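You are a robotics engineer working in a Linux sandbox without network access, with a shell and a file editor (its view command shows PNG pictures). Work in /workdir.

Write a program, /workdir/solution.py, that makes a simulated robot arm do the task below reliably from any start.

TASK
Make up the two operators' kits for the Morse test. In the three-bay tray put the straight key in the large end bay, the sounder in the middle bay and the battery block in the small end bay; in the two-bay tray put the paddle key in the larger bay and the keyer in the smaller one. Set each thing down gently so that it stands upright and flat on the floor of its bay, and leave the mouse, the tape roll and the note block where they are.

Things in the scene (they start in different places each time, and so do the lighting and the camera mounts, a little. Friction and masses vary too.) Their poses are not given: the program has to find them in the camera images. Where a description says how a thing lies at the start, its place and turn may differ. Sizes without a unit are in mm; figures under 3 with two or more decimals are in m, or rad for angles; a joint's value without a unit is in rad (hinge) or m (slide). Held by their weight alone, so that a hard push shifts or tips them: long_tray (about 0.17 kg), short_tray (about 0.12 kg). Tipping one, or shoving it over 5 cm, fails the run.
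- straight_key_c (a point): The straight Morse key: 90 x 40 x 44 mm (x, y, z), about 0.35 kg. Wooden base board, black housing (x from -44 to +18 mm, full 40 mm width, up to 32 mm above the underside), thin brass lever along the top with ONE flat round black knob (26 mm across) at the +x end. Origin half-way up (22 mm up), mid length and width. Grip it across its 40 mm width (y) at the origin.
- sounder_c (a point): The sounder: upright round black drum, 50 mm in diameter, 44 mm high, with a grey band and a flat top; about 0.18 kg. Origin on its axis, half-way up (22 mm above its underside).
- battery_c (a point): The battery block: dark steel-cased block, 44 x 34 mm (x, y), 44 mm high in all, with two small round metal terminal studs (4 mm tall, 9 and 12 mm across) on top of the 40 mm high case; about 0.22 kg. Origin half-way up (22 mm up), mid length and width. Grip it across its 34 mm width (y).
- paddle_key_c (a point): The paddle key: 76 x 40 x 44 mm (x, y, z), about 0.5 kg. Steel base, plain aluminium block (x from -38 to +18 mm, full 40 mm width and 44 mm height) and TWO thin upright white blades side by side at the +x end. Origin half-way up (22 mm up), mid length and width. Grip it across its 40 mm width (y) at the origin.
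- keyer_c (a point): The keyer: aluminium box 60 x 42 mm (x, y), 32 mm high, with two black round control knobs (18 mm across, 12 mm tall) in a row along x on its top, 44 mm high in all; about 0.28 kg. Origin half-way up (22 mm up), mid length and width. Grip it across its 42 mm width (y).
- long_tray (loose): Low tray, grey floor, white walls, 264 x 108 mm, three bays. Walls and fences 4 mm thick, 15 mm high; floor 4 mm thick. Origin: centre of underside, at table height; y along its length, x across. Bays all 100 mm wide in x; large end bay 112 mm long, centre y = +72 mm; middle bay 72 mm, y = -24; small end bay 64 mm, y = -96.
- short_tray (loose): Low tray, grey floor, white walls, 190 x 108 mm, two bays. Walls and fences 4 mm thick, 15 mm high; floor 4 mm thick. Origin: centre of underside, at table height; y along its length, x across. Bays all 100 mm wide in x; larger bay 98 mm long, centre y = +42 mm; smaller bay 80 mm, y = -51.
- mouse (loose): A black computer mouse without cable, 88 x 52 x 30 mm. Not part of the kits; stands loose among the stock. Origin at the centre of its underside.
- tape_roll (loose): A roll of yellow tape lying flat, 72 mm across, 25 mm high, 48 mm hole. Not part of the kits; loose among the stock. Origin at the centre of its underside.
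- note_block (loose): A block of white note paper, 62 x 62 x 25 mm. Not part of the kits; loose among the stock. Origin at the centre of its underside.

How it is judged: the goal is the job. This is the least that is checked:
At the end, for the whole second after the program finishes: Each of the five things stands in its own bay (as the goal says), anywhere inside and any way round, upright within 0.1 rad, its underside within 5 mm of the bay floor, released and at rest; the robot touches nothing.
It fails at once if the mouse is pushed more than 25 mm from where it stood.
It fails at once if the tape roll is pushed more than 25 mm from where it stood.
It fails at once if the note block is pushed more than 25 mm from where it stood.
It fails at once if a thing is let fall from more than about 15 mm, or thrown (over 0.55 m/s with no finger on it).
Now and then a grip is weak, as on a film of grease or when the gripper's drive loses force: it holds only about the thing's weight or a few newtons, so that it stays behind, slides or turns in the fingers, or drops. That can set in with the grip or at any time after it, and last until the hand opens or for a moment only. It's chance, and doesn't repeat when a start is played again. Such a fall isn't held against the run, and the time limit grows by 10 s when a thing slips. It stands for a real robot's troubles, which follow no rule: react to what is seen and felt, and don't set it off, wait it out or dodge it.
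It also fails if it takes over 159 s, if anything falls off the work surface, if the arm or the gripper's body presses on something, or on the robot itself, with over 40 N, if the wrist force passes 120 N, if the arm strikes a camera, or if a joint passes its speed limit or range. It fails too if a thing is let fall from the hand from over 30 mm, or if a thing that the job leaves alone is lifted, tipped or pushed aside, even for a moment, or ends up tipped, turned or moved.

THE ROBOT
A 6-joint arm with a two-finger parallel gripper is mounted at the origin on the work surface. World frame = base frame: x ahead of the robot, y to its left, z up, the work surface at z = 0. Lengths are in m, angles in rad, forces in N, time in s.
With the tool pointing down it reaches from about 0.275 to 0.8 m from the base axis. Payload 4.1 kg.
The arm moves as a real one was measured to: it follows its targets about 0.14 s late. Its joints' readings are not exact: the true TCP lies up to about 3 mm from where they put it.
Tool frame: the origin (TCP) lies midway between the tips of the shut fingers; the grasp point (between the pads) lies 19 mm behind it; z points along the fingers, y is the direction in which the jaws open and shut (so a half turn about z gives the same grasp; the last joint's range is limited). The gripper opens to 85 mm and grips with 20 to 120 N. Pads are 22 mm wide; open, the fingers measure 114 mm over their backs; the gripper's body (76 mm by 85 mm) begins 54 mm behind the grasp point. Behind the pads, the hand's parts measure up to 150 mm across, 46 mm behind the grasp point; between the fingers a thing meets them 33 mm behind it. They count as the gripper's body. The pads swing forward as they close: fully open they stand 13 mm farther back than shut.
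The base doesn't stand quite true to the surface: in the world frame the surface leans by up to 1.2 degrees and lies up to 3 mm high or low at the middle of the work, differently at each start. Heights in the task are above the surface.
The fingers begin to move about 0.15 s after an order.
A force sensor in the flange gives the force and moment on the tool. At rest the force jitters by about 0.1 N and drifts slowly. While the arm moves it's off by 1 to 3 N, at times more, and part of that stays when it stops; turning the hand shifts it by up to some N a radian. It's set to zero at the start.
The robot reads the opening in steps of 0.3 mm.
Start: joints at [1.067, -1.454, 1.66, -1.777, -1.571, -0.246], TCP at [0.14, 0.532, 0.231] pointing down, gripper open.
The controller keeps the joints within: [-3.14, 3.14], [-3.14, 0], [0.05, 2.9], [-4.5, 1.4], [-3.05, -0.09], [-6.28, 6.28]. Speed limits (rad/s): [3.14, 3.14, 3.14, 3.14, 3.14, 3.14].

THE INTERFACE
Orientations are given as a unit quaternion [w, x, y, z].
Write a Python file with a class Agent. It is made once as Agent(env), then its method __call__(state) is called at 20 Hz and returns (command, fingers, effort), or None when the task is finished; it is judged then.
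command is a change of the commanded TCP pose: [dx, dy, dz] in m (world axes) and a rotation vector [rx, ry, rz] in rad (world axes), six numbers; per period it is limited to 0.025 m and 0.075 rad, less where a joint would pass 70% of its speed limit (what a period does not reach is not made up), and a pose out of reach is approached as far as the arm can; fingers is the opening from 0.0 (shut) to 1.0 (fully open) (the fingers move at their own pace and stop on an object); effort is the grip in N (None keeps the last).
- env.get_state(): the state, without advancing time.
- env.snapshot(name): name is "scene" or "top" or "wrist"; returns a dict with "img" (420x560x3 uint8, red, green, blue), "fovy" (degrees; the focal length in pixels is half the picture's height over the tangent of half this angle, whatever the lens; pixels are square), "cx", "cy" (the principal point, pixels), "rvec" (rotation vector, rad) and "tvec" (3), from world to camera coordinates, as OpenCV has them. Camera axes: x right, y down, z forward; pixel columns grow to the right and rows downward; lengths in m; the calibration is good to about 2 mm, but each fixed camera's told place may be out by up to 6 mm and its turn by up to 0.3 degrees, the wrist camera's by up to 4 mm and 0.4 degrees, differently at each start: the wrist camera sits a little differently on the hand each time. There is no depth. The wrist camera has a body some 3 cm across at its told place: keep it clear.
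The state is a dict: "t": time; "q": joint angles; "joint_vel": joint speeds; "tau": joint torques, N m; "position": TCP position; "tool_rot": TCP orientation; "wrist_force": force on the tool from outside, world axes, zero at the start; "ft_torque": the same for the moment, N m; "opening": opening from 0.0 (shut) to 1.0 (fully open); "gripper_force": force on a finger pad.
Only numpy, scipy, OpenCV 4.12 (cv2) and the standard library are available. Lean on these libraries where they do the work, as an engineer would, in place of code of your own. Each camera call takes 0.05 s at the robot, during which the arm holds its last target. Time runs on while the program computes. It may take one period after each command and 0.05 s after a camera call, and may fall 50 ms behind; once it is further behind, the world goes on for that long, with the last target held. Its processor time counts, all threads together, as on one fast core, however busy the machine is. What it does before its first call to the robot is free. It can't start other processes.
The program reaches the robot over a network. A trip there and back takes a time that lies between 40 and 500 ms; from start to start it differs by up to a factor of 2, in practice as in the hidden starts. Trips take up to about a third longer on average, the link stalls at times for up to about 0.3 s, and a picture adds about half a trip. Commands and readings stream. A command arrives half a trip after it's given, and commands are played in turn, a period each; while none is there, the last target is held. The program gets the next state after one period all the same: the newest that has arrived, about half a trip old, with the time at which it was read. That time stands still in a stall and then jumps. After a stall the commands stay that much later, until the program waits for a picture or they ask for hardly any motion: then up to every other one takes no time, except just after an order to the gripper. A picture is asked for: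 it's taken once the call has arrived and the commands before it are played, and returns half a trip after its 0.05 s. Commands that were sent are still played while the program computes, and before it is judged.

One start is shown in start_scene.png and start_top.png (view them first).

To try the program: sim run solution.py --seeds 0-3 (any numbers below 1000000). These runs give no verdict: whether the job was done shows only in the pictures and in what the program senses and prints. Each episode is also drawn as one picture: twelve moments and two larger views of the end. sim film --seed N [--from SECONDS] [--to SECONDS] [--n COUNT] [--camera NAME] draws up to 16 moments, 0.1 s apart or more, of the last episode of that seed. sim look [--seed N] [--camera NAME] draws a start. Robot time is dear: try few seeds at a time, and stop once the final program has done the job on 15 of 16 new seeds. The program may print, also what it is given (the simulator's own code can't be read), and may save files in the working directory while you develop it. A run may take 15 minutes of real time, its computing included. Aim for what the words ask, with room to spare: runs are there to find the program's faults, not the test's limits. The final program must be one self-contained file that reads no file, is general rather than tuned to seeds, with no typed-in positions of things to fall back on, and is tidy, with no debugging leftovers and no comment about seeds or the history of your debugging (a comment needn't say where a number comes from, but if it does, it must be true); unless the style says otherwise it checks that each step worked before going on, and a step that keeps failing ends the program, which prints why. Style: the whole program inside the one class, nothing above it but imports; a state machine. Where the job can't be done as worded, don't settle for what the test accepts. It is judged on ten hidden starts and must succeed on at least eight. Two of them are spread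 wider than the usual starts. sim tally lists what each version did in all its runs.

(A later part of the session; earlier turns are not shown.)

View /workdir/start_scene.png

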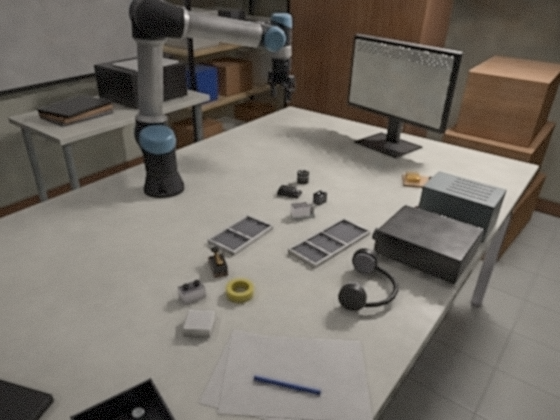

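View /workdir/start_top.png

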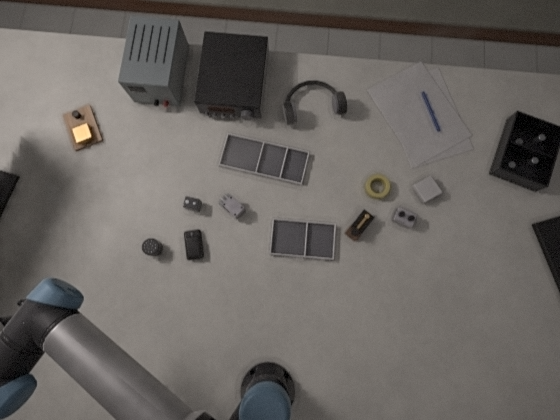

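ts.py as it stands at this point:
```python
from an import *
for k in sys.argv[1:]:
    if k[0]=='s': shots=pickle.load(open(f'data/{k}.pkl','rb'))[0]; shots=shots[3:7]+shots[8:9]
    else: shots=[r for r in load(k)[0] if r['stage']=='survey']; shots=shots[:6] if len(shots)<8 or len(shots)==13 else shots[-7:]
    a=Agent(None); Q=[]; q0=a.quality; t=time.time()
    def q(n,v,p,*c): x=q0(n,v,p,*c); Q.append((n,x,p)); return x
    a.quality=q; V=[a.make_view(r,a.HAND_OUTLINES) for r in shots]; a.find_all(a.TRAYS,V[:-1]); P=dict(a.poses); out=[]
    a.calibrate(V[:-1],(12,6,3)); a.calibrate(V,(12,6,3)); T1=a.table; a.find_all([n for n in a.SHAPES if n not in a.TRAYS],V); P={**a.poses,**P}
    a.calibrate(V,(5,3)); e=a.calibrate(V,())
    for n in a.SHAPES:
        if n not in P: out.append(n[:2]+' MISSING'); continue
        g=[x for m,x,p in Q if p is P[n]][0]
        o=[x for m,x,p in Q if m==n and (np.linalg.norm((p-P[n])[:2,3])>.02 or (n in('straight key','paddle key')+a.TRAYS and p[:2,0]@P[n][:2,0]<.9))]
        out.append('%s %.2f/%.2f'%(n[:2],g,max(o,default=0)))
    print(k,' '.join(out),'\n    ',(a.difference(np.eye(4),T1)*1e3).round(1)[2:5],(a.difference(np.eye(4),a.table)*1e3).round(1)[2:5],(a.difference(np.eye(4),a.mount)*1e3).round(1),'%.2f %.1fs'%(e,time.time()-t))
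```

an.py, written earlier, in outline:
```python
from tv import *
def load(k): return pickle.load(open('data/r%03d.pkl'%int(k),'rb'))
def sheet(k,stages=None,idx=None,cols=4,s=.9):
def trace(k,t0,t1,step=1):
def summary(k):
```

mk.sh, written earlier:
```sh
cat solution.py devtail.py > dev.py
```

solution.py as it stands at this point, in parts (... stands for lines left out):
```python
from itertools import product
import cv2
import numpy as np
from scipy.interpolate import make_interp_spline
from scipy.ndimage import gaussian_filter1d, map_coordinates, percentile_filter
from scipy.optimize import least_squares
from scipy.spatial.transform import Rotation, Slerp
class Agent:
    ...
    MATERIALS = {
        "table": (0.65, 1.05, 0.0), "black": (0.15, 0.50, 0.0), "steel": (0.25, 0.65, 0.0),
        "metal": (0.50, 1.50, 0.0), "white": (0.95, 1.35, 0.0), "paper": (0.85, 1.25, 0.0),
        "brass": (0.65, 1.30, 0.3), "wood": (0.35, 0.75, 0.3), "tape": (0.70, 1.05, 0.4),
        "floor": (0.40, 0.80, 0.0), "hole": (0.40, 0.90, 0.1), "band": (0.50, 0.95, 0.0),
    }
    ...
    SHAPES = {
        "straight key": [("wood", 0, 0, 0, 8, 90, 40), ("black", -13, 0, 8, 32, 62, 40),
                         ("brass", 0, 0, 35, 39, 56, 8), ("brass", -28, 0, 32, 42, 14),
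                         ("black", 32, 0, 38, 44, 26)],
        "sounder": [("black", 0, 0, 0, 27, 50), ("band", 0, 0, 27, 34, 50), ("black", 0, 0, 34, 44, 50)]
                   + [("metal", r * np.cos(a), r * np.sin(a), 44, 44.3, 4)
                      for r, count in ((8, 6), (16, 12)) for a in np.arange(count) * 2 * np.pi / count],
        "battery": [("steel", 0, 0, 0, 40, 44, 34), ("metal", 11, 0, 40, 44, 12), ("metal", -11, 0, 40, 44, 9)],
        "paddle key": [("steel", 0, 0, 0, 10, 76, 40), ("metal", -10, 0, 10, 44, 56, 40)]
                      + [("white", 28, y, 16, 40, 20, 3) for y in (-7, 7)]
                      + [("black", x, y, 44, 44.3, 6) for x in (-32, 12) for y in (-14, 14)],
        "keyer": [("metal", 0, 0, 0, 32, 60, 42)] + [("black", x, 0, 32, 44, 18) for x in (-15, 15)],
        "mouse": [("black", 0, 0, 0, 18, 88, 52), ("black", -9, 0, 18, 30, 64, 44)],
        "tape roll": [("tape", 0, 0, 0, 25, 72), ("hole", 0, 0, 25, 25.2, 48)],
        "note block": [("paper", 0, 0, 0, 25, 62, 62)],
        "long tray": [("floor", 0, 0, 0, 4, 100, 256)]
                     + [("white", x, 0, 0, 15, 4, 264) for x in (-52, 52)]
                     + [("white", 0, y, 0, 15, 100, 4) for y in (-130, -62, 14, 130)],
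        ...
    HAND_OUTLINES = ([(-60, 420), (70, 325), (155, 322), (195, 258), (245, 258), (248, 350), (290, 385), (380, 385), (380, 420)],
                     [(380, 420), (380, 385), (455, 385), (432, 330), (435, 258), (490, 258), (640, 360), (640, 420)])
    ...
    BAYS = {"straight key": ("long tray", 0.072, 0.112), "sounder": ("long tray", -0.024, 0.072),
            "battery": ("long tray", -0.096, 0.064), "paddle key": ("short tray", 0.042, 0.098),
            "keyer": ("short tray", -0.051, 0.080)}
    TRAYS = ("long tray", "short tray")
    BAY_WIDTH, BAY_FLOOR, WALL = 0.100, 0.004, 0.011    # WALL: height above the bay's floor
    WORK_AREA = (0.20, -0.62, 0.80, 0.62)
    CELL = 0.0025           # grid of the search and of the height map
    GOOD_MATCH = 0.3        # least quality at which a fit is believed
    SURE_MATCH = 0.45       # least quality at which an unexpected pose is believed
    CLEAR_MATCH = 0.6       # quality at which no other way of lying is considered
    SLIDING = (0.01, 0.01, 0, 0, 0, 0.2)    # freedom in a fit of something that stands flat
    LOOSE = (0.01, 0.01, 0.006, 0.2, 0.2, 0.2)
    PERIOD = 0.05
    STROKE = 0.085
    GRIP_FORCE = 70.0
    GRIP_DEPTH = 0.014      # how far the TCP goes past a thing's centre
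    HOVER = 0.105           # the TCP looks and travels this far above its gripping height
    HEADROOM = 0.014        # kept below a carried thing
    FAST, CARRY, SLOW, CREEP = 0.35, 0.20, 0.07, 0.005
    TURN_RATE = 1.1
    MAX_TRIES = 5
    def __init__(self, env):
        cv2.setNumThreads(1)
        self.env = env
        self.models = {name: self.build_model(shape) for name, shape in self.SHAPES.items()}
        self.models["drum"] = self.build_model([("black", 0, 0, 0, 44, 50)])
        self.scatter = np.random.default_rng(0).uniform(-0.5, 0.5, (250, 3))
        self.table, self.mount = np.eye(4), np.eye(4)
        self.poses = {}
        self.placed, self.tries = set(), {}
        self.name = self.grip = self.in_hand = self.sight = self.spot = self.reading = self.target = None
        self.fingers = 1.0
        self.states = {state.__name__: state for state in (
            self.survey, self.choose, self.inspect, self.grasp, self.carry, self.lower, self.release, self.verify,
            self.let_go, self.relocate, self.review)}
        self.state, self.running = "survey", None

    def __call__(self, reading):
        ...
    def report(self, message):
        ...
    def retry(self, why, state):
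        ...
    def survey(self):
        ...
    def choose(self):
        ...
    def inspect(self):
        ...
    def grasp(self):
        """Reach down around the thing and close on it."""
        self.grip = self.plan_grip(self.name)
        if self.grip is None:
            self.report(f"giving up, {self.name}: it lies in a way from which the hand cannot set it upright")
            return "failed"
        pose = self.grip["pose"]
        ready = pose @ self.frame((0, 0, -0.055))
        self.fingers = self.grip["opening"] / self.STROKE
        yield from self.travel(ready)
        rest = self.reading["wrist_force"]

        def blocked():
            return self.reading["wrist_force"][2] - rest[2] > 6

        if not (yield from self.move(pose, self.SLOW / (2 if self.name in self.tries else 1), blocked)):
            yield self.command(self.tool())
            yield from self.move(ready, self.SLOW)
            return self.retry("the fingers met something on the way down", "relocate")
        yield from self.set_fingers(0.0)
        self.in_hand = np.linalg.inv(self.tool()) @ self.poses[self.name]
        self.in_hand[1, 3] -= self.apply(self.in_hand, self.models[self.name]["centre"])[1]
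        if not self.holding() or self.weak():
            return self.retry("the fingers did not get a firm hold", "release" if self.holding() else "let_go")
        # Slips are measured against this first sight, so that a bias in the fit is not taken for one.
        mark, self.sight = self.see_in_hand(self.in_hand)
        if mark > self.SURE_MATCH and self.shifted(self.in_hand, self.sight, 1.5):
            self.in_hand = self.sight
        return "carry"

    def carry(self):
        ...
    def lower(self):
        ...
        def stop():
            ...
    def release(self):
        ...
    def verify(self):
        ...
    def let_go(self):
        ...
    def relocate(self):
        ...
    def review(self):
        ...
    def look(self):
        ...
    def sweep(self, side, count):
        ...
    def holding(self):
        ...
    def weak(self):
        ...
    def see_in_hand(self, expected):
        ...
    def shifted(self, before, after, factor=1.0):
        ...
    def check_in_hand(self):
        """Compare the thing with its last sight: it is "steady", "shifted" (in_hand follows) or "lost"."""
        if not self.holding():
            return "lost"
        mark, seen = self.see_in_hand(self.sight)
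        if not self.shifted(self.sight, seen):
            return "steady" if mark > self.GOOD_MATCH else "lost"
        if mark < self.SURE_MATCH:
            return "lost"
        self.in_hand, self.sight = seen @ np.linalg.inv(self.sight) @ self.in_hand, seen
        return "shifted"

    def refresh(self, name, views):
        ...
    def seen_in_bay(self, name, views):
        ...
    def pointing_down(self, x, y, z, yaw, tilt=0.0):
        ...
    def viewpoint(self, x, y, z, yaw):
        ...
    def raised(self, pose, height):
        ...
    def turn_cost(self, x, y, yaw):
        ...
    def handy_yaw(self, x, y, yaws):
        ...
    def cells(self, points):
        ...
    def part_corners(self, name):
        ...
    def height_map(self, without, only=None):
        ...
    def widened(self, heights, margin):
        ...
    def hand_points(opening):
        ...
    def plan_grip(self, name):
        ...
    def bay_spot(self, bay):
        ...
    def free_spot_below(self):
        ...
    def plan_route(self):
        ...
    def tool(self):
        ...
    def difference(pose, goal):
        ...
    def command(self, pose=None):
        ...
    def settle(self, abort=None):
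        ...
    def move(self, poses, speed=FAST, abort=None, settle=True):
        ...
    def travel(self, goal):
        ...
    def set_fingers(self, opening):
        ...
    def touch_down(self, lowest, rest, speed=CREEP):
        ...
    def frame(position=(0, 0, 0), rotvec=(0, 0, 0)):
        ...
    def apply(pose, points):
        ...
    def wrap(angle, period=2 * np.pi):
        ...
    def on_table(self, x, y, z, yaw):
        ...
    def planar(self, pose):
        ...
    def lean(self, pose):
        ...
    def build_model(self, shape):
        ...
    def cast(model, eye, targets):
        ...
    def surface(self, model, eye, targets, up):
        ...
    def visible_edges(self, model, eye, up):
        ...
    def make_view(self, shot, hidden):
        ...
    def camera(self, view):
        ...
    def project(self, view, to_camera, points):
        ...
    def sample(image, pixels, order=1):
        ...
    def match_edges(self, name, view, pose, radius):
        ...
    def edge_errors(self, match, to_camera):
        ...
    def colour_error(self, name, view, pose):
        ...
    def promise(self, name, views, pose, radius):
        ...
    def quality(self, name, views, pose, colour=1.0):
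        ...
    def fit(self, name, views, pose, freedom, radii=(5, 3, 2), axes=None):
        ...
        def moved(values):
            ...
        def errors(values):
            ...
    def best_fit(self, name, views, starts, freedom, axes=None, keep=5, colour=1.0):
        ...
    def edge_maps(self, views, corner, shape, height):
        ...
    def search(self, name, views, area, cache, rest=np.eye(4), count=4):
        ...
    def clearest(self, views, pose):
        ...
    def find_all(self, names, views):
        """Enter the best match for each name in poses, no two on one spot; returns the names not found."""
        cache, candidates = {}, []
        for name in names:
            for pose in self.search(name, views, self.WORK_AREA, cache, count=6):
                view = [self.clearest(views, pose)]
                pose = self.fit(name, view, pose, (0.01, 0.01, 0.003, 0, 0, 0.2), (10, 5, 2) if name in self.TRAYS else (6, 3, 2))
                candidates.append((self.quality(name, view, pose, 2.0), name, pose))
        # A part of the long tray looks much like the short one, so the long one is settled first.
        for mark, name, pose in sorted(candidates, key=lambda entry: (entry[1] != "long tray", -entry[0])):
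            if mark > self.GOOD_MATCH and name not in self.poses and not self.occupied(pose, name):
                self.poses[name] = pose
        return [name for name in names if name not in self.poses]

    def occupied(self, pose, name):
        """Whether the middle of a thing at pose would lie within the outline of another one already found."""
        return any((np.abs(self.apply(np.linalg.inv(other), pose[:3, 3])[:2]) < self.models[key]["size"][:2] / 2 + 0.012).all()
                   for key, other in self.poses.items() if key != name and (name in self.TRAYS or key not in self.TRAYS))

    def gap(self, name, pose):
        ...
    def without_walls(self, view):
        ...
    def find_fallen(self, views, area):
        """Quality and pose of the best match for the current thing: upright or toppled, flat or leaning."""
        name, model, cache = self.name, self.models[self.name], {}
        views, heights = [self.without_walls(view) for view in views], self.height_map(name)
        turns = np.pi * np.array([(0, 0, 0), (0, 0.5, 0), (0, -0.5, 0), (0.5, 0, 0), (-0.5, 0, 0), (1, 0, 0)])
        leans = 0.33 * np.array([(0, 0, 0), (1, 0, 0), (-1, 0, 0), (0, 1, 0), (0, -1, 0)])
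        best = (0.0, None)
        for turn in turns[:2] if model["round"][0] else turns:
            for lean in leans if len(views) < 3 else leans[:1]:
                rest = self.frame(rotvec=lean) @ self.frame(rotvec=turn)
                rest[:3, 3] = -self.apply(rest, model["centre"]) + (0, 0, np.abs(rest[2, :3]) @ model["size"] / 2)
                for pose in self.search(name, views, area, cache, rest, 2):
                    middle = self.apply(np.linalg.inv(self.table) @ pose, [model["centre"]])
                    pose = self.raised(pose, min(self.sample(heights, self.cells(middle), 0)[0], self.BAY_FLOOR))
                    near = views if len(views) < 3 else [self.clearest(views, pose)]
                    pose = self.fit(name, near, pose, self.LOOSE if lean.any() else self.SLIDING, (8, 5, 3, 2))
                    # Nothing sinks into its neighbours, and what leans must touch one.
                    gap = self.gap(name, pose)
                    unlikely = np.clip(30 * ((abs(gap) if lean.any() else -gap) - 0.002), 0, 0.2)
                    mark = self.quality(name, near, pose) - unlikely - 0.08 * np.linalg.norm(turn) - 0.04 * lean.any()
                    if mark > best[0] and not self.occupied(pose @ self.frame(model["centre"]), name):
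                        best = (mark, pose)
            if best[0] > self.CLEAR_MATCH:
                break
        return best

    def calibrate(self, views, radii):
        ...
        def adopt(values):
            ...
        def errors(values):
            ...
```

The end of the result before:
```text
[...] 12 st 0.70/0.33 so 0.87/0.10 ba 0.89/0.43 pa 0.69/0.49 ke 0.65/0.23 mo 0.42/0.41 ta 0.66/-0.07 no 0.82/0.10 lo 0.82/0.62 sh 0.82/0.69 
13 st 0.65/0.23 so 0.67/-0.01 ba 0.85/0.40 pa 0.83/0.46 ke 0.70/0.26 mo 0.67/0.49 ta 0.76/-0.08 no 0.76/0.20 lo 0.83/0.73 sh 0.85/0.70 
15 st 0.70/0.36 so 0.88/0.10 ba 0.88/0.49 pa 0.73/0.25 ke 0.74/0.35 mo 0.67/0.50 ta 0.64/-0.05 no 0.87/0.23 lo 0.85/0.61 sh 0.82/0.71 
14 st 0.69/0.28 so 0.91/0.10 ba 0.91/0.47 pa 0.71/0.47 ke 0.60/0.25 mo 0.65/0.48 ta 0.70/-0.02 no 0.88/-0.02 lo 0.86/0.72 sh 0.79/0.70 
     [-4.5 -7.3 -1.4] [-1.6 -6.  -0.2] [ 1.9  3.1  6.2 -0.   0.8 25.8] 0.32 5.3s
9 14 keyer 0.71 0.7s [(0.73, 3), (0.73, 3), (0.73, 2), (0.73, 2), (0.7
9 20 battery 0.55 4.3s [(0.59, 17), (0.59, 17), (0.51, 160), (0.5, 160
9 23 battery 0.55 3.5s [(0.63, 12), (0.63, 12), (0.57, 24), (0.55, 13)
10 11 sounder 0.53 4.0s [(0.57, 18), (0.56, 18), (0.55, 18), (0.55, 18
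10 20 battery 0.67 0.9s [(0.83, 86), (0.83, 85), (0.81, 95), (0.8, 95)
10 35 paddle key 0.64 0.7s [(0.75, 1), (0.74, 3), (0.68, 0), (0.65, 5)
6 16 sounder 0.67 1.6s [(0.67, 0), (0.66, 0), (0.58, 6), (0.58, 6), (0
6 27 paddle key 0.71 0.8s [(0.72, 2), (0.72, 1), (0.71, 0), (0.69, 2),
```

```bash
cd /workdir; python3 - <<'E'
s=open('solution.py').read()
def rep(a,b,n=1):
    global s
    assert s.count(a)==n,(a,s.count(a)); s=s.replace(a,b)
rep('32, 44, 18) for x','32, 44, 17.5) for x')
rep('''        mark, self.sight = self.see_in_hand(self.in_hand)
''','''        mark, self.sight = self.see_in_hand(self.in_hand)
        self.least_mark = min(self.GOOD_MATCH, 0.7 * mark)
''')
rep('"steady" if mark > self.GOOD_MATCH else','"steady" if mark > self.least_mark else')
rep('''        self.poses = {}
        self.placed, self.tries = set(), {}
        self.name = self.grip = self.in_hand = self.sight = self.spot = self.reading = self.target = None
        self.fingers = 1.0
''','''        self.poses, self.placed, self.tries = {}, set(), {}
        self.reading, self.target, self.fingers = None, None, 1.0
        self.name = self.grip = self.spot = None    # the thing in work, its grip and where it is to stand
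        self.in_hand = self.sight = None            # its pose in the tool frame: as believed, as last seen
        self.least_mark = self.GOOD_MATCH
''')
rep('not self.occupied(pose, name):','not self.occupied(pose, self.poses):')
rep('not self.occupied(pose @ self.frame(model["centre"]), name)','not self.occupied(pose @ self.frame(model["centre"]), others)')
rep('''        best = (0.0, None)
''','''        others, best = self.poses.keys() - {name, *self.TRAYS}, (0.0, None)
''')
i=s.index('    def occupied('); j=s.index('    def gap(')
s=s[:i]+'''    def occupied(self, pose, others):
        """Whether the origin of pose lies within, or close to, the outline of any of the others."""
        return any((np.abs(self.apply(np.linalg.inv(self.poses[other]), pose[:3, 3])[:2])
                    < self.models[other]["size"][:2] / 2 + 0.012).all() for other in others)

'''+s[j:]
open('solution.py','w').write(s)
E
sh mk.sh; cat dev.py inj.py > drop.py; python3 ts.py 12 s0| cut -c1-150; sim run drop.py --seeds 13-14; python3 -c "
from an import *
for k in range(16,18): brief(k)"; sed -n '/def height_map/,$p' solution.py
```

```text
12 st 0.70/0.33 so 0.87/0.10 ba 0.89/0.43 pa 0.69/0.49 ke 0.64/0.24 mo 0.42/0.41 ta 0.66/-0.07 no 0.82/0.10 lo 0.82/0.62 sh 0.82/0.69 
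     [ 6.5 -5.5 14.9] [ 5.5 -5.2 13.2] [ 2.3  1.1  1.7  4.  -2.2 23.9] 0.29 5.3s
s0 st 0.66/0.38 so 0.76/0.14 ba 0.78/0.32 pa 0.72/0.28 ke 0.68/0.33 mo 0.61/0.48 ta 0.66/-0.10 no 0.74/0.19 lo 0.82/0.64 sh 0.82/0.69 
     [-2.5 18.2 -2.3] [-3.2 17.4 -3.7] [ 1.3  2.4  3.1 -1.  -1.1 27.5] 0.30 5.3s
seed 13: ran (133.15 s, 26.23 s of it while the program computed)
  peaks (forces smoothed over 0.04 s; joint_speed as a share of its limit): {'wrist_N': 7.64, 'joint_speed': 0.54}
  printed:
    data/r017.pkl
      inject drop battery 26.7
     27.3 s: battery: the grip gave way, with no room to put it down
     34.5 s: battery: stands in its bay
      inject drop straight key 45.1
     45.8 s: straight key: slipped from the fingers
     63.5 s: straight key: not found nearby, searched the whole table
     81.3 s: straight key: not found nearby, searched the whole table
     97.5 s: straight key: not found nearby, searched the whole table
    113.8 s: straight key: not found nearby, searched the whole table
    130.5 s: giving up, straight key: not found nearby, searched the whole table
seed 14: ran (118.5 s, 15.57 s of it while the program computed)
  peaks (forces smoothed over 0.04 s; joint_speed as a share of its limit): {'wrist_N': 23.61, 'joint_speed': 0.51}
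  printed:
    data/r016.pkl
      inject drop battery 27.3
     28.0 s: battery: the grip gave way over its bay
     32.8 s: battery: stands in its bay
      inject drop keyer 41.7
     42.3 s: keyer: slipped from the fingers
     46.8 s: keyer: found again, 0 degrees from upright
     46.8 s: keyer: stands in its bay
      inject drop straight key 59.0
     59.7 s: straight key: slipped from the fingers
     64.2 s: straight key: found again, 7 degrees from upright
     79.0 s: straight key: stands in its bay
     94.5 s: paddle key: stands in its bay
    112.8 s: sounder: stands in its bay
    117.0 s: both kits are complete
seed 13 drawn, picture: /workdir/pics/film_24_13.png
seed 14 drawn, picture: /workdir/pics/film_24_14.png
2 run
run 16 table [-5.8 -5.2 -9.6] mount [ 2.5  2.5  1.9  1.7 -7.1 23.7] q6 -2.6..2.9
   survey lo0.79 sh0.89 st0.68 so0.90 ba0.92 pa0.75 ke0.65 mo0.53 ta0.56 no0.84
   inspect ba0.88 ke0.66 st0.65 pa0.69 so0.64
   carry ba0.76 ba0.85 ba0.73 ke0.68 ke0.55 ke0.23 st0.62 st0.62 st0.63 st0.28 st0.54 st0.60 pa0.55 pa0.60 pa0.49 so0.70 so0.74 so0.72
   verify ba0.78 st0.46 pa0.71 so0.61
   review st0.52 so0.75 ba0.69 pa0.77 ke0.72
   contact ['ba z32.1 F6', 'st z18.5 F3', 'pa z14.2 F10', 'so z11.5 F6']
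   weak (27.6, 0) (59.6, 1) 24
run 17 table [-1.4 12.4 -0.6] mount [ 2.6  0.5  1.4  2.3 -0.6 26.3] q6 -2.6..5.1
   survey lo0.85 sh0.82 st0.70 so0.88 ba0.88 pa0.73 ke0.75 mo0.67 ta0.64 no0.87
   inspect ba0.85 st0.66
   carry ba0.85 ba0.84 ba0.80 ba0.83 ba0.86 st0.54 st0.56 st0.44
   verify ba0.67
   review 
   contact ['ba z30.7 F5']
   weak (26.9, 8) (45.7, 0) 16
    def height_map(self, without, only=None):
        """Height above the table of everything known but the named thing."""
        cols, rows = np.int32(self.cells(np.array(self.WORK_AREA[2:]))) + 40
        heights = np.zeros((rows, cols), np.float32)
        solids = [self.apply(np.linalg.inv(self.table), corners)
                  for name in set(only or self.poses) - {without} for corners in self.part_corners(name)]
        for corners in sorted(solids, key=lambda corners: corners[:, 2].max()):
            cv2.fillConvexPoly(heights, cv2.convexHull(np.int32(self.cells(corners).round())), float(corners[:, 2].max()))
        return heights

    def widened(self, heights, margin):
        size = 2 * round(margin / self.CELL) + 1
        return cv2.dilate(heights, cv2.getStructuringElement(cv2.MORPH_ELLIPSE, (size, size)))

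    @staticmethod
    def hand_points(opening):
        """Points on the fingers, the linkage, the body and the camera, in the tool frame."""
        fingers = [(x, side * (opening / 2 + y), z) for x in np.linspace(-0.011, 0.011, 5) for side in (1, -1)
                   for y, z in ((0, 0), (0.008, 0), (0.0145, -0.015), (0.0145, -0.04))]
        linkage = [(x, y, -0.065) for x in (-0.02, 0.02) for y in np.linspace(-0.075, 0.075, 11)]
        body = [(x, y, z) for x in (-0.04, 0.04) for y in np.linspace(-0.043, 0.043, 7) for z in (-0.073, -0.1)]
        camera = [(x, y, -0.125) for x in (0.062, 0.102) for y in (-0.044, -0.004)]
        return np.array(fingers + linkage + body + camera)

    def plan_grip(self, name):
        """The tool pose and finger opening that leave the most room around the thing; None if there is none."""
        model, pose = self.models[name], np.linalg.inv(self.table) @ self.poses[name]
        centre, up = self.apply(pose, model["centre"]), pose[:3, 2]
        tipped = up[2] < 0.8
        if model["round"][0]:
            jaws = [(pose[:3, :2] @ (np.cos(a), np.sin(a)), model["size"][0]) for a in np.arange(18) * np.pi / 18]
        else:
            jaws = [(pose[:3, axis], model["size"][axis]) for axis in ((1, 0) if tipped else (1,))]
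        # A thing on its side is gripped half-way to upright, so that the hand leans alike at both ends.
        down = -up - (0, 0, 1) if tipped else -up
        heights = self.height_map(name)
        margins = np.arange(6) * self.CELL
        maps = [self.widened(heights, margin) for margin in margins]
        options = []
        for jaw, width in jaws:
            if up[2] < -0.5 or abs(jaw[2]) > 0.5 or width > self.STROKE - 0.008:
                continue
            for across in (jaw, -jaw):
                tool = np.eye(4)
                tool[:3, :3] = Rotation.align_vectors([across, down], [(0, 1, 0), (0, 0, 1)], [np.inf, 1])[0].as_matrix()
                turn = self.turn_cost(*centre[:2], np.arctan2(tool[1, 0], tool[0, 0]))
                for gap in (0.012, 0.009, 0.006, 0.004):
                    opening = min(width + 2 * gap, self.STROKE)
                    hand = self.hand_points(opening)
                    for shift, depth in [(0, self.GRIP_DEPTH), (0, 0.008), (0, 0.002)] + [
                            (shift, self.GRIP_DEPTH) for shift in (0.007, -0.007) if not model["round"][0]]:
                        tool[:3, 3] = centre + tool[:3, :3] @ (shift, 0, depth)
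                        points = self.apply(tool, hand)
                        free = sum((self.sample(m, self.cells(points), 0) < points[:, 2] - 0.003).all() for m in maps)
                        room = min((free - 1) * self.CELL, gap)
                        merit = room - 0.0005 * turn - 0.4 * (abs(shift) + self.GRIP_DEPTH - depth) - 0.005 * abs(jaw[2])
                        options.append({"pose": self.table @ tool, "width": width, "opening": opening,
                                        "room": room, "merit": merit})
        return max(options, key=lambda option: option["merit"], default=None)

    def bay_spot(self, bay):
        """How the held thing is to stand in the middle of a bay, with the jaws across the tray."""
        jaw = self.in_hand[1, :3]
        spots = [bay @ self.frame(rotvec=(0, 0, turn - np.arctan2(jaw[1], jaw[0]))) for turn in (0, np.pi)]
        return min(spots, key=lambda spot: self.turn_cost(*self.planar(spot @ np.linalg.inv(self.in_hand))[[0, 1, 3]]))

    def free_spot_below(self):
        """How the held thing would stand on the table right below it, or None if something is in the way."""
        pose, model = self.tool() @ self.in_hand, self.models[self.name]
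        x, y = self.apply(np.linalg.inv(self.table) @ pose, model["centre"])[:2]
        jaw = self.in_hand[1, :3]
        spot = self.on_table(x, y, 0, self.planar(self.target)[3] - np.pi / 2 - np.arctan2(jaw[1], jaw[0]))
        hand = self.apply(np.linalg.inv(self.in_hand), self.hand_points(self.grip["width"] + 0.008))
        points = self.apply(np.linalg.inv(self.table) @ spot, np.r_[model["points"], hand])
        heights = self.sample(self.widened(self.height_map(self.name), self.CELL), self.cells(points), 0)
        return spot if (heights < points[:, 2].clip(0) + 0.001).all() else None

    def plan_route(self):
        """Tool poses from here to above the bay, round other things if possible, else over them.

        They come in legs: the lift, then one for each stretch that ends where free table ends, then the last.
        """
        goal, model = self.spot @ np.linalg.inv(self.in_hand), self.models[self.name]
        ends = np.array([self.planar(pose)[:2] for pose in (self.target, goal)])
        along = np.linspace(0, 1, 50)
        local = Rotation.from_matrix(np.linalg.inv(self.table)[:3, :3] @ np.array([self.target, goal])[:, :3, :3])
        turns = Slerp((0, 1), local)(np.interp(along, (0.1, 0.75), (0, 1))).as_matrix()
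        grid = np.stack(np.meshgrid(np.linspace(-0.5, 0.5, 9), np.linspace(-0.5, 0.5, 5), (-0.5, 0.5)), -1)
        load = self.apply(self.in_hand, model["centre"] + grid.reshape(-1, 3) * model["size"])
        swept = np.r_[load, self.hand_points(self.grip["width"])] @ turns.transpose(0, 2, 1)
        heights = self.widened(self.height_map(self.name), 0.010)
        for unseen in self.SHAPES.keys() - self.poses.keys():
            heights = heights.clip(self.models[unseen]["size"][2])
        others = self.widened(self.height_map(self.name, set(self.poses) - set(self.TRAYS)), 0.035)
        routes = []
        for first, second, share in product(np.linspace(-0.16, 0.16, 7), np.linspace(-0.24, 0.24, 9), (0.75, 0.9, 1.05)):
            bends = ends[0] + np.outer((0.3, share), ends[1] - ends[0]) + [(first, 0), (second, 0)]
            bends[:, 0] = bends[:, 0].clip(min(0.32, ends[:, 0].min()), max(0.66, ends[:, 0].max()))
            corners = np.array([ends[0], *bends, ends[1]])
            lengths = np.r_[0, np.cumsum(np.linalg.norm(np.diff(corners, axis=0), axis=1) + 1e-6)]
            path = make_interp_spline(lengths, corners, 1)(along * lengths[-1])
            cells = self.cells(swept[..., :2] + path[:, None])
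            below = self.sample(heights, cells, 0)
            under_load = below[:, :len(load)].max(1)
            crowding = self.sample(others, cells[:, :len(load)], 0).mean(1)
            routes.append((lengths[-1] * np.mean(1 + 150 * under_load + 200 * crowding), path,
                           (below - swept[..., 2]).max(1) + self.HEADROOM, along * lengths[-1], under_load == 0))
        _, path, needed, distance, free = min(routes, key=lambda route: route[0])
        needed[0] = max(needed[0], self.planar(self.target)[2] + self.HEADROOM)
        needed[-1] = max(needed[-1], self.planar(goal)[2] + self.WALL + self.HEADROOM)
        level = (needed - 0.7 * (np.abs(distance[:, None] - distance) - 0.015).clip(0)).max(1)
        route = np.tile(np.eye(4), (len(along), 1, 1))
        route[:, :3, :3], route[:, :3, 3] = turns, np.c_[path, level]
        stops = [1]
        for brink in np.flatnonzero(free[:-1] & ~free[1:]):
            if distance[brink] - distance[stops[-1] - 1] > 0.05:
                stops.append(brink + 1)
        return np.split(self.table @ route, stops)

    # ------------------------------------------------------------------ motion

    def tool(self):
        return self.frame(self.reading["position"], Rotation.from_quat(self.reading["tool_rot"], scalar_first=True).as_rotvec())

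    @staticmethod
    def difference(pose, goal):
        return np.r_[goal[:3, 3] - pose[:3, 3], Rotation.from_matrix(goal[:3, :3] @ pose[:3, :3].T).as_rotvec()]

    def command(self, pose=None):
        """The command that shifts the arm's target to pose, or holds it."""
        change = np.zeros(6)
        if pose is not None:
            change, self.target = self.difference(self.target, pose), pose
        return change, self.fingers, self.GRIP_FORCE

    def settle(self, abort=None):
        """Wait until the arm rests at its target, or has rested elsewhere for long; False if aborted."""
        since = self.reading["t"]
        while True:
            yield self.command()
            if abort and abort():
                return False
            miss = self.difference(self.tool(), self.target)
            if np.abs(self.reading["joint_vel"]).max() > 0.015:
                since = self.reading["t"]
            elif np.linalg.norm(miss[:3]) < 0.001 and np.linalg.norm(miss[3:]) < 0.005:
                return True
            elif self.reading["t"] - since > 1.0:
                if np.linalg.norm(miss[:3]) > 0.002 or np.linalg.norm(miss[3:]) > 0.01:
                    self.target = self.tool()
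                return True

    def move(self, poses, speed=FAST, abort=None, settle=True):
        """Move smoothly through one or more poses; False if abort() came true on the way."""
        poses = np.array([self.target, *np.reshape(poses, (-1, 4, 4))])
        legs = np.array([self.difference(*pair) for pair in zip(poses, poses[1:])])
        spans = np.maximum(np.linalg.norm(legs[:, :3], axis=1) / speed, np.linalg.norm(legs[:, 3:], axis=1) / self.TURN_RATE)
        knots = np.r_[0, np.cumsum(spans + 1e-4)]
        ease = 2.5 if speed > 2 * self.SLOW else 1.0
        clock = np.arange(-2.5 * ease, knots[-1] / self.PERIOD + 2.5 * ease + 1) * self.PERIOD
        clock = gaussian_filter1d(clock.clip(0, knots[-1]), ease, mode="nearest", truncate=2).clip(0, knots[-1])
        positions = gaussian_filter1d(make_interp_spline(knots, poses[:, :3, 3], 1)(clock), 0.7, 0, mode="nearest")
        turns = Slerp(knots, Rotation.from_matrix(poses[:, :3, :3]))(clock).as_rotvec()
        for pose in [*map(self.frame, positions[1:-1], turns[1:-1]), poses[-1]]:
            yield self.command(pose)
            if abort and abort():
                return False
        return (yield from self.settle(abort)) if settle else True

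    def travel(self, goal):
        """Move the empty hand to goal, high enough on the way to pass over everything."""
        poses = [self.raised(pose, max(0.0, 0.09 - self.planar(pose)[2])) for pose in (self.target, goal)]
        yield from self.move([*poses, goal])
        if not np.array_equal(self.target, goal):
            yield from self.move(goal)

    def set_fingers(self, opening):
        """Order an opening and wait until the fingers have reached it or have stopped on something."""
        self.fingers = opening
        start = since = self.reading["t"]
        last = self.reading["opening"]
        while abs(self.reading["opening"] - opening) > 0.025:
            yield self.command()
            now = self.reading["t"]
            if abs(self.reading["opening"] - last) > 0.005:
                last, since = self.reading["opening"], now
            squeezing = opening == 0 and self.reading["gripper_force"] > self.GRIP_FORCE / 2
            if now - since > (0.15 if squeezing else 1.0) or now - start > 3:
                return

    def touch_down(self, lowest, rest, speed=CREEP):
        """Creep down, but not below lowest, until the upward force exceeds rest; True if it did."""
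< truncated lines 248-425 >
... 1.5 * across[:, ::-1] * (1, -1)
        sideways = np.abs(self.sample(view["tone"], found + along) - self.sample(view["tone"], found - along)) / 3
        strength = strength[rows, best] * at ** 2 / (at ** 2 + 3 * sideways ** 2 + 1e-9)
        return {"view": view, "points": points, "across": across, "found": found, "share": share,
                "weight": weight * strength,
                "support": np.average(strength * np.exp(-0.5 * (shift / (0.75 * radius)) ** 2), weights=weight)}

    def edge_errors(self, match, to_camera):
        miss = self.project(match["view"], to_camera, match["points"]) - match["found"]
        return (miss * match["across"]).sum(1) * np.sqrt(match["weight"])

    def colour_error(self, name, view, pose):
        """How far the brightness and hue inside a model's outline are from those of its materials."""
        model, to_camera = self.models[name], self.camera(view) @ pose
        points = model["centre"] + self.scatter * model["size"]
        _, part, _, look = self.surface(model, np.linalg.inv(to_camera)[:3, 3], points, pose[2, :3])
        pixels = self.project(view, to_camera, points)
        keep = (part >= 0) & (self.sample(view["mask"], pixels, 0) > 0)
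        if not keep.any():
            return 0.0
        pixels, look = pixels[keep], look[keep]
        tone = self.sample(view["tone"], pixels)
        error = np.abs(tone - tone.clip(look[:, 0], look[:, 1])).clip(0, 0.35)
        return np.mean(error + (np.abs(self.sample(view["yellow"], pixels) - look[:, 2]) - 0.12).clip(0))

    def promise(self, name, views, pose, radius):
        """A quick measure of how many of a pose's edges have a picture edge nearby."""
        return sum(m["support"] for m in (self.match_edges(name, view, pose, radius) for view in views) if m)

    def quality(self, name, views, pose, colour=1.0):
        """How well the pictures bear out a pose: near 1 for a perfect match, 0 if it isn't in them.

        colour weighs wrong colours against missing edges. It tells things apart, but glare upsets it.
        """
        matches = [m for m in (self.match_edges(name, view, pose, 2) for view in views) if m and m["share"] > 0.3]
        if not matches:
            return 0.0
        marks = [m["support"] - colour * self.colour_error(name, m["view"], pose) for m in matches]
        return np.average(marks, weights=[m["share"] ** 2 for m in matches])

    def fit(self, name, views, pose, freedom, radii=(5, 3, 2), axes=None):
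        """Refine a pose. freedom: how far it may shift along and turn about the axes (the table's by default)."""
        if name == "sounder" and axes is None and radii:
            # The grille's dots repeat and would mislead a coarse fit: the bare drum goes first, then their turn.
            pose = self.fit("drum", views, pose, freedom, radii)
            spins = [pose @ self.frame(rotvec=(0, 0, spin)) for spin in np.radians(np.arange(-30, 30, 7.5))]
            pose, radii = max(spins, key=lambda spun: self.promise(name, views, spun, 2)), (2,)
        freedom = np.array(freedom, float)
        free = freedom > 0
        pivot = (self.table if axes is None else axes).copy()
        pivot[:3, 3] = self.apply(pose, self.models[name]["centre"])
        local = np.linalg.inv(pivot) @ pose

        def moved(values):
            change = np.zeros(6)
            change[free] = values * freedom[free]
            return pivot @ self.frame(change[:3], change[3:]) @ local

        def errors(values):
            trial = moved(values)
            miss = np.concatenate([self.edge_errors(m, self.camera(m["view"]) @ trial) for m in matches])
            return np.r_[miss / (1 + (miss / (0.4 * radius)) ** 2) ** 0.35, 1.5 * values]

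        values = np.zeros(free.sum())
        for radius in radii:
            matches = [m for m in (self.match_edges(name, view, moved(values), radius) for view in views) if m]
            if not matches:
                break
            values = least_squares(errors, values, x_scale=5, max_nfev=4).x
        return moved(values)

    def best_fit(self, name, views, starts, freedom, axes=None, keep=5, colour=1.0):
        """Refine the most promising of many starting poses; returns the best quality and its pose."""
        starts = sorted(starts, key=lambda start: self.promise(name, views, start, 5))[-keep:]
        poses = [self.fit(name, views, start, freedom, (8, 4, 2), axes) for start in starts]
        return max(((self.quality(name, views, pose, colour), pose) for pose in poses), key=lambda fit: fit[0])

    def edge_maps(self, views, corner, shape, height):
        """Strength of edges facing each of 16 ways, on a grid laid on a level above the table."""
        maps = np.zeros((16, *shape), np.float32)
        for view in views:
            level = self.camera(view) @ self.on_table(*corner, height, 0)
            warp = view["K"] @ (level[:3, [0, 1, 3]] * (self.CELL / 2, self.CELL / 2, 1))
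            size, flags = (2 * shape[1], 2 * shape[0]), cv2.WARP_INVERSE_MAP | cv2.INTER_LINEAR
            tone = cv2.warpPerspective(view["tone"], warp, size, flags=flags, borderMode=cv2.BORDER_REPLICATE)
            mask = cv2.warpPerspective(view["mask"], warp, size, flags=flags)
            x, y, w, h = (2 * (value // 2) for value in cv2.boundingRect(mask))
            if not w or not h:
                continue
            tone, mask = tone[y:y + h, x:x + w], mask[y:y + h, x:x + w]
            slope, angle = cv2.cartToPolar(cv2.Sobel(tone, -1, 1, 0) / 8, cv2.Sobel(tone, -1, 0, 1) / 8)
            strength = mask * slope ** 2 / (slope ** 2 + 0.03 ** 2)
            for way in range(16):
                facing = strength * (4 * np.cos(angle - way * np.pi / 8) - 3).clip(0)
                window = maps[way, y // 2:(y + h) // 2, x // 2:(x + w) // 2]
                np.maximum(window, cv2.dilate(facing, np.ones((3, 3)))[::2, ::2], out=window)
        return maps

    def search(self, name, views, area, cache, rest=np.eye(4), count=4):
        """The most promising poses of a thing lying as rest says, within area (x0, y0, x1, y1) on the table."""
        model, pad = self.models["drum" if name == "sounder" else name], 60
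        points, normals, sign, weight = self.visible_edges(model, rest[2, :3] * 5 + 1e-4, rest[2, :3])
        points, normals = self.apply(rest, points), normals @ rest[:3, :3].T
        rows, cols = int((area[3] - area[1]) / self.CELL), int((area[2] - area[0]) / self.CELL)
        corner = np.array(area[:2]) - pad * self.CELL
        chosen = np.unique(np.linspace(0, len(points) - 1, 70).astype(int))
        levels = np.round(points[:, 2] / 0.008 - 0.3).astype(int)
        for level in set(levels) - set(cache):
            signed = self.edge_maps(views, corner, (rows + 2 * pad, cols + 2 * pad), (level + 0.3) * 0.008)
            cache[level] = np.uint8(255 * np.r_[signed, np.maximum(signed[:8], signed[8:])])
        chosen = chosen[weight[chosen] > 0.5]
        best, best_yaw = np.zeros((rows, cols), np.uint16), np.zeros((rows, cols))
        turns = 120 if name in self.TRAYS else 40
        for yaw in np.arange(turns) * 2 * np.pi / turns:
            cells = np.round(self.apply(self.frame(rotvec=(0, 0, yaw)), points)[:, :2] / self.CELL).astype(int) + pad
            ways = np.round((np.arctan2(normals[:, 1], normals[:, 0]) + yaw) / (np.pi / 8) + 8 * (sign < 0)).astype(int)
            ways = np.where(sign != 0, ways % 16, 16 + ways % 8)
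            total = np.zeros((rows, cols), np.uint16)
            for i in chosen:
                total += cache[levels[i]][ways[i], cells[i, 1]:cells[i, 1] + rows, cells[i, 0]:cells[i, 0] + cols]
            best_yaw[total > best] = yaw
            best = np.maximum(best, total)
        poses = []
        for _ in range(count):
            row, col = np.unravel_index(best.argmax(), best.shape)
            poses.append(self.on_table(area[0] + col * self.CELL, area[1] + row * self.CELL, 0, best_yaw[row, col]) @ rest)
            cv2.circle(best, (int(col), int(row)), 5, 0, -1)
        # The grid is too coarse to tell one end from the other, so the better half is also offered reversed.
        about, axis = self.frame(model["centre"]), np.eye(3)[np.abs(rest[2, :3]).argmax()]
        return poses + [pose @ about @ self.frame(rotvec=np.pi * axis) @ np.linalg.inv(about) for pose in poses[:count // 2]]

    def clearest(self, views, pose):
        """The view that shows a spot nearest to the middle of the part of the picture the hand leaves free."""
        return min(views, key=lambda view: np.linalg.norm(
            (self.project(view, self.camera(view), [pose[:3, 3]])[0] - (280, 140)) * (0.3, 1)))

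    def find_all(self, names, views):
        """Enter the best match for each name in poses, no two on one spot; returns the names not found."""
        cache, candidates = {}, []
        for name in names:
            for pose in self.search(name, views, self.WORK_AREA, cache, count=6):
                view = [self.clearest(views, pose)]
                pose = self.fit(name, view, pose, (0.01, 0.01, 0.003, 0, 0, 0.2), (10, 5, 2) if name in self.TRAYS else (6, 3, 2))
                candidates.append((self.quality(name, view, pose, 2.0), name, pose))
        # A part of the long tray looks much like the short one, so the long one is settled first.
        for mark, name, pose in sorted(candidates, key=lambda entry: (entry[1] != "long tray", -entry[0])):
            if mark > self.GOOD_MATCH and name not in self.poses and not self.occupied(pose, self.poses):
                self.poses[name] = pose
        return [name for name in names if name not in self.poses]

    def occupied(self, pose, others):
        """Whether the origin of pose lies within, or close to, the outline of any of the others."""
        return any((np.abs(self.apply(np.linalg.inv(self.poses[other]), pose[:3, 3])[:2])
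                    < self.models[other]["size"][:2] / 2 + 0.012).all() for other in others)

    def gap(self, name, pose):
        """Distance from a thing's hull at pose to the nearest edge of anything else; negative if they overlap."""
        model = self.models[name]
        points = np.concatenate([self.apply(np.linalg.inv(pose) @ other, self.models[key]["points"])
                                 for key, other in self.poses.items() if key != name]) - model["centre"]
        if model["round"][0]:
            points[:, :2] = np.linalg.norm(points[:, :2], axis=1)[:, None]
        return (np.abs(points) - model["size"] / 2).max(1).min()

    def without_walls(self, view):
        """A view in which the trays' walls are ignored, lest they pass for the edges of a box."""
        mask = view["mask"].copy()
        for tray in self.TRAYS:
            for corners in self.part_corners(tray)[1:]:
                if self.apply(self.camera(view), corners)[:, 2].min() > 0.05:
                    outline = cv2.convexHull(np.int32(self.project(view, self.camera(view), corners).round()))
                    cv2.fillConvexPoly(mask, outline, 0)
                    cv2.polylines(mask, [outline], True, 0, 4)
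        return {**view, "mask": mask}

    def find_fallen(self, views, area):
        """Quality and pose of the best match for the current thing: upright or toppled, flat or leaning."""
        name, model, cache = self.name, self.models[self.name], {}
        views, heights = [self.without_walls(view) for view in views], self.height_map(name)
        turns = np.pi * np.array([(0, 0, 0), (0, 0.5, 0), (0, -0.5, 0), (0.5, 0, 0), (-0.5, 0, 0), (1, 0, 0)])
        leans = 0.33 * np.array([(0, 0, 0), (1, 0, 0), (-1, 0, 0), (0, 1, 0), (0, -1, 0)])
        others, best = self.poses.keys() - {name, *self.TRAYS}, (0.0, None)
        for turn in turns[:2] if model["round"][0] else turns:
            for lean in leans if len(views) < 3 else leans[:1]:
                rest = self.frame(rotvec=lean) @ self.frame(rotvec=turn)
                rest[:3, 3] = -self.apply(rest, model["centre"]) + (0, 0, np.abs(rest[2, :3]) @ model["size"] / 2)
                for pose in self.search(name, views, area, cache, rest, 2):
                    middle = self.apply(np.linalg.inv(self.table) @ pose, [model["centre"]])
                    pose = self.raised(pose, min(self.sample(heights, self.cells(middle), 0)[0], self.BAY_FLOOR))
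                    near = views if len(views) < 3 else [self.clearest(views, pose)]
                    pose = self.fit(name, near, pose, self.LOOSE if lean.any() else self.SLIDING, (8, 5, 3, 2))
                    # Nothing sinks into its neighbours, and what leans must touch one.
                    gap = self.gap(name, pose)
                    unlikely = np.clip(30 * ((abs(gap) if lean.any() else -gap) - 0.002), 0, 0.2)
                    mark = self.quality(name, near, pose) - unlikely - 0.08 * np.linalg.norm(turn) - 0.04 * lean.any()
                    if mark > best[0] and not self.occupied(pose @ self.frame(model["centre"]), others):
                        best = (mark, pose)
            if best[0] > self.CLEAR_MATCH:
                break
        return best

    def calibrate(self, views, radii):
        """Adjust the table's plane, the camera's mount and all poses together; returns the typical miss in pixels.

        radii: how far, in pixels, each picture is searched for each thing beforehand.
        """
        names = list(self.poses)
        start = np.array([self.planar(self.poses[name])[[0, 1, 3]] for name in names])
        spread = np.r_[0.003, 0.012, 0.012, [0.003] * 3, 0.004, 0.008, 0.02, [0.02, 0.02, 0.2] * len(names)]
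        middle = self.frame((np.mean(self.WORK_AREA[::2]), 0, 0))

        def adopt(values):
            change = values * spread
            self.table = middle @ self.frame((0, 0, change[0]), (*change[1:3], 0)) @ np.linalg.inv(middle)
            self.mount = self.frame(change[3:6], change[6:9])
            for name, (x, y, yaw) in zip(names, start + change[9:].reshape(-1, 3)):
                self.poses[name] = self.on_table(x, y, 0, yaw)

        def errors(values):
            adopt(values)
            return np.concatenate([self.edge_errors(m, self.camera(m["view"]) @ self.poses[name])
                                   for name, m in matches] + [3 * values])

        matches = []
        for name in names:
            for view in views:
                match = self.match_edges(name, view, self.fit(name, [view], self.poses[name], (0.01, 0.01, 0, 0, 0, 0.03), radii), 2)
                if match and match["share"] > 0.35 and match["support"] > 0.45:
                    matches.append((name, match))
        plane = self.difference(np.eye(4), np.linalg.inv(middle) @ self.table @ middle)[2:5]
        values = np.r_[plane, self.difference(np.eye(4), self.mount), np.zeros(start.size)] / spread
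        values = least_squares(errors, values, loss="soft_l1", x_scale=10, max_nfev=8).x
        return np.median(np.abs(errors(values))) if matches else np.inf
```

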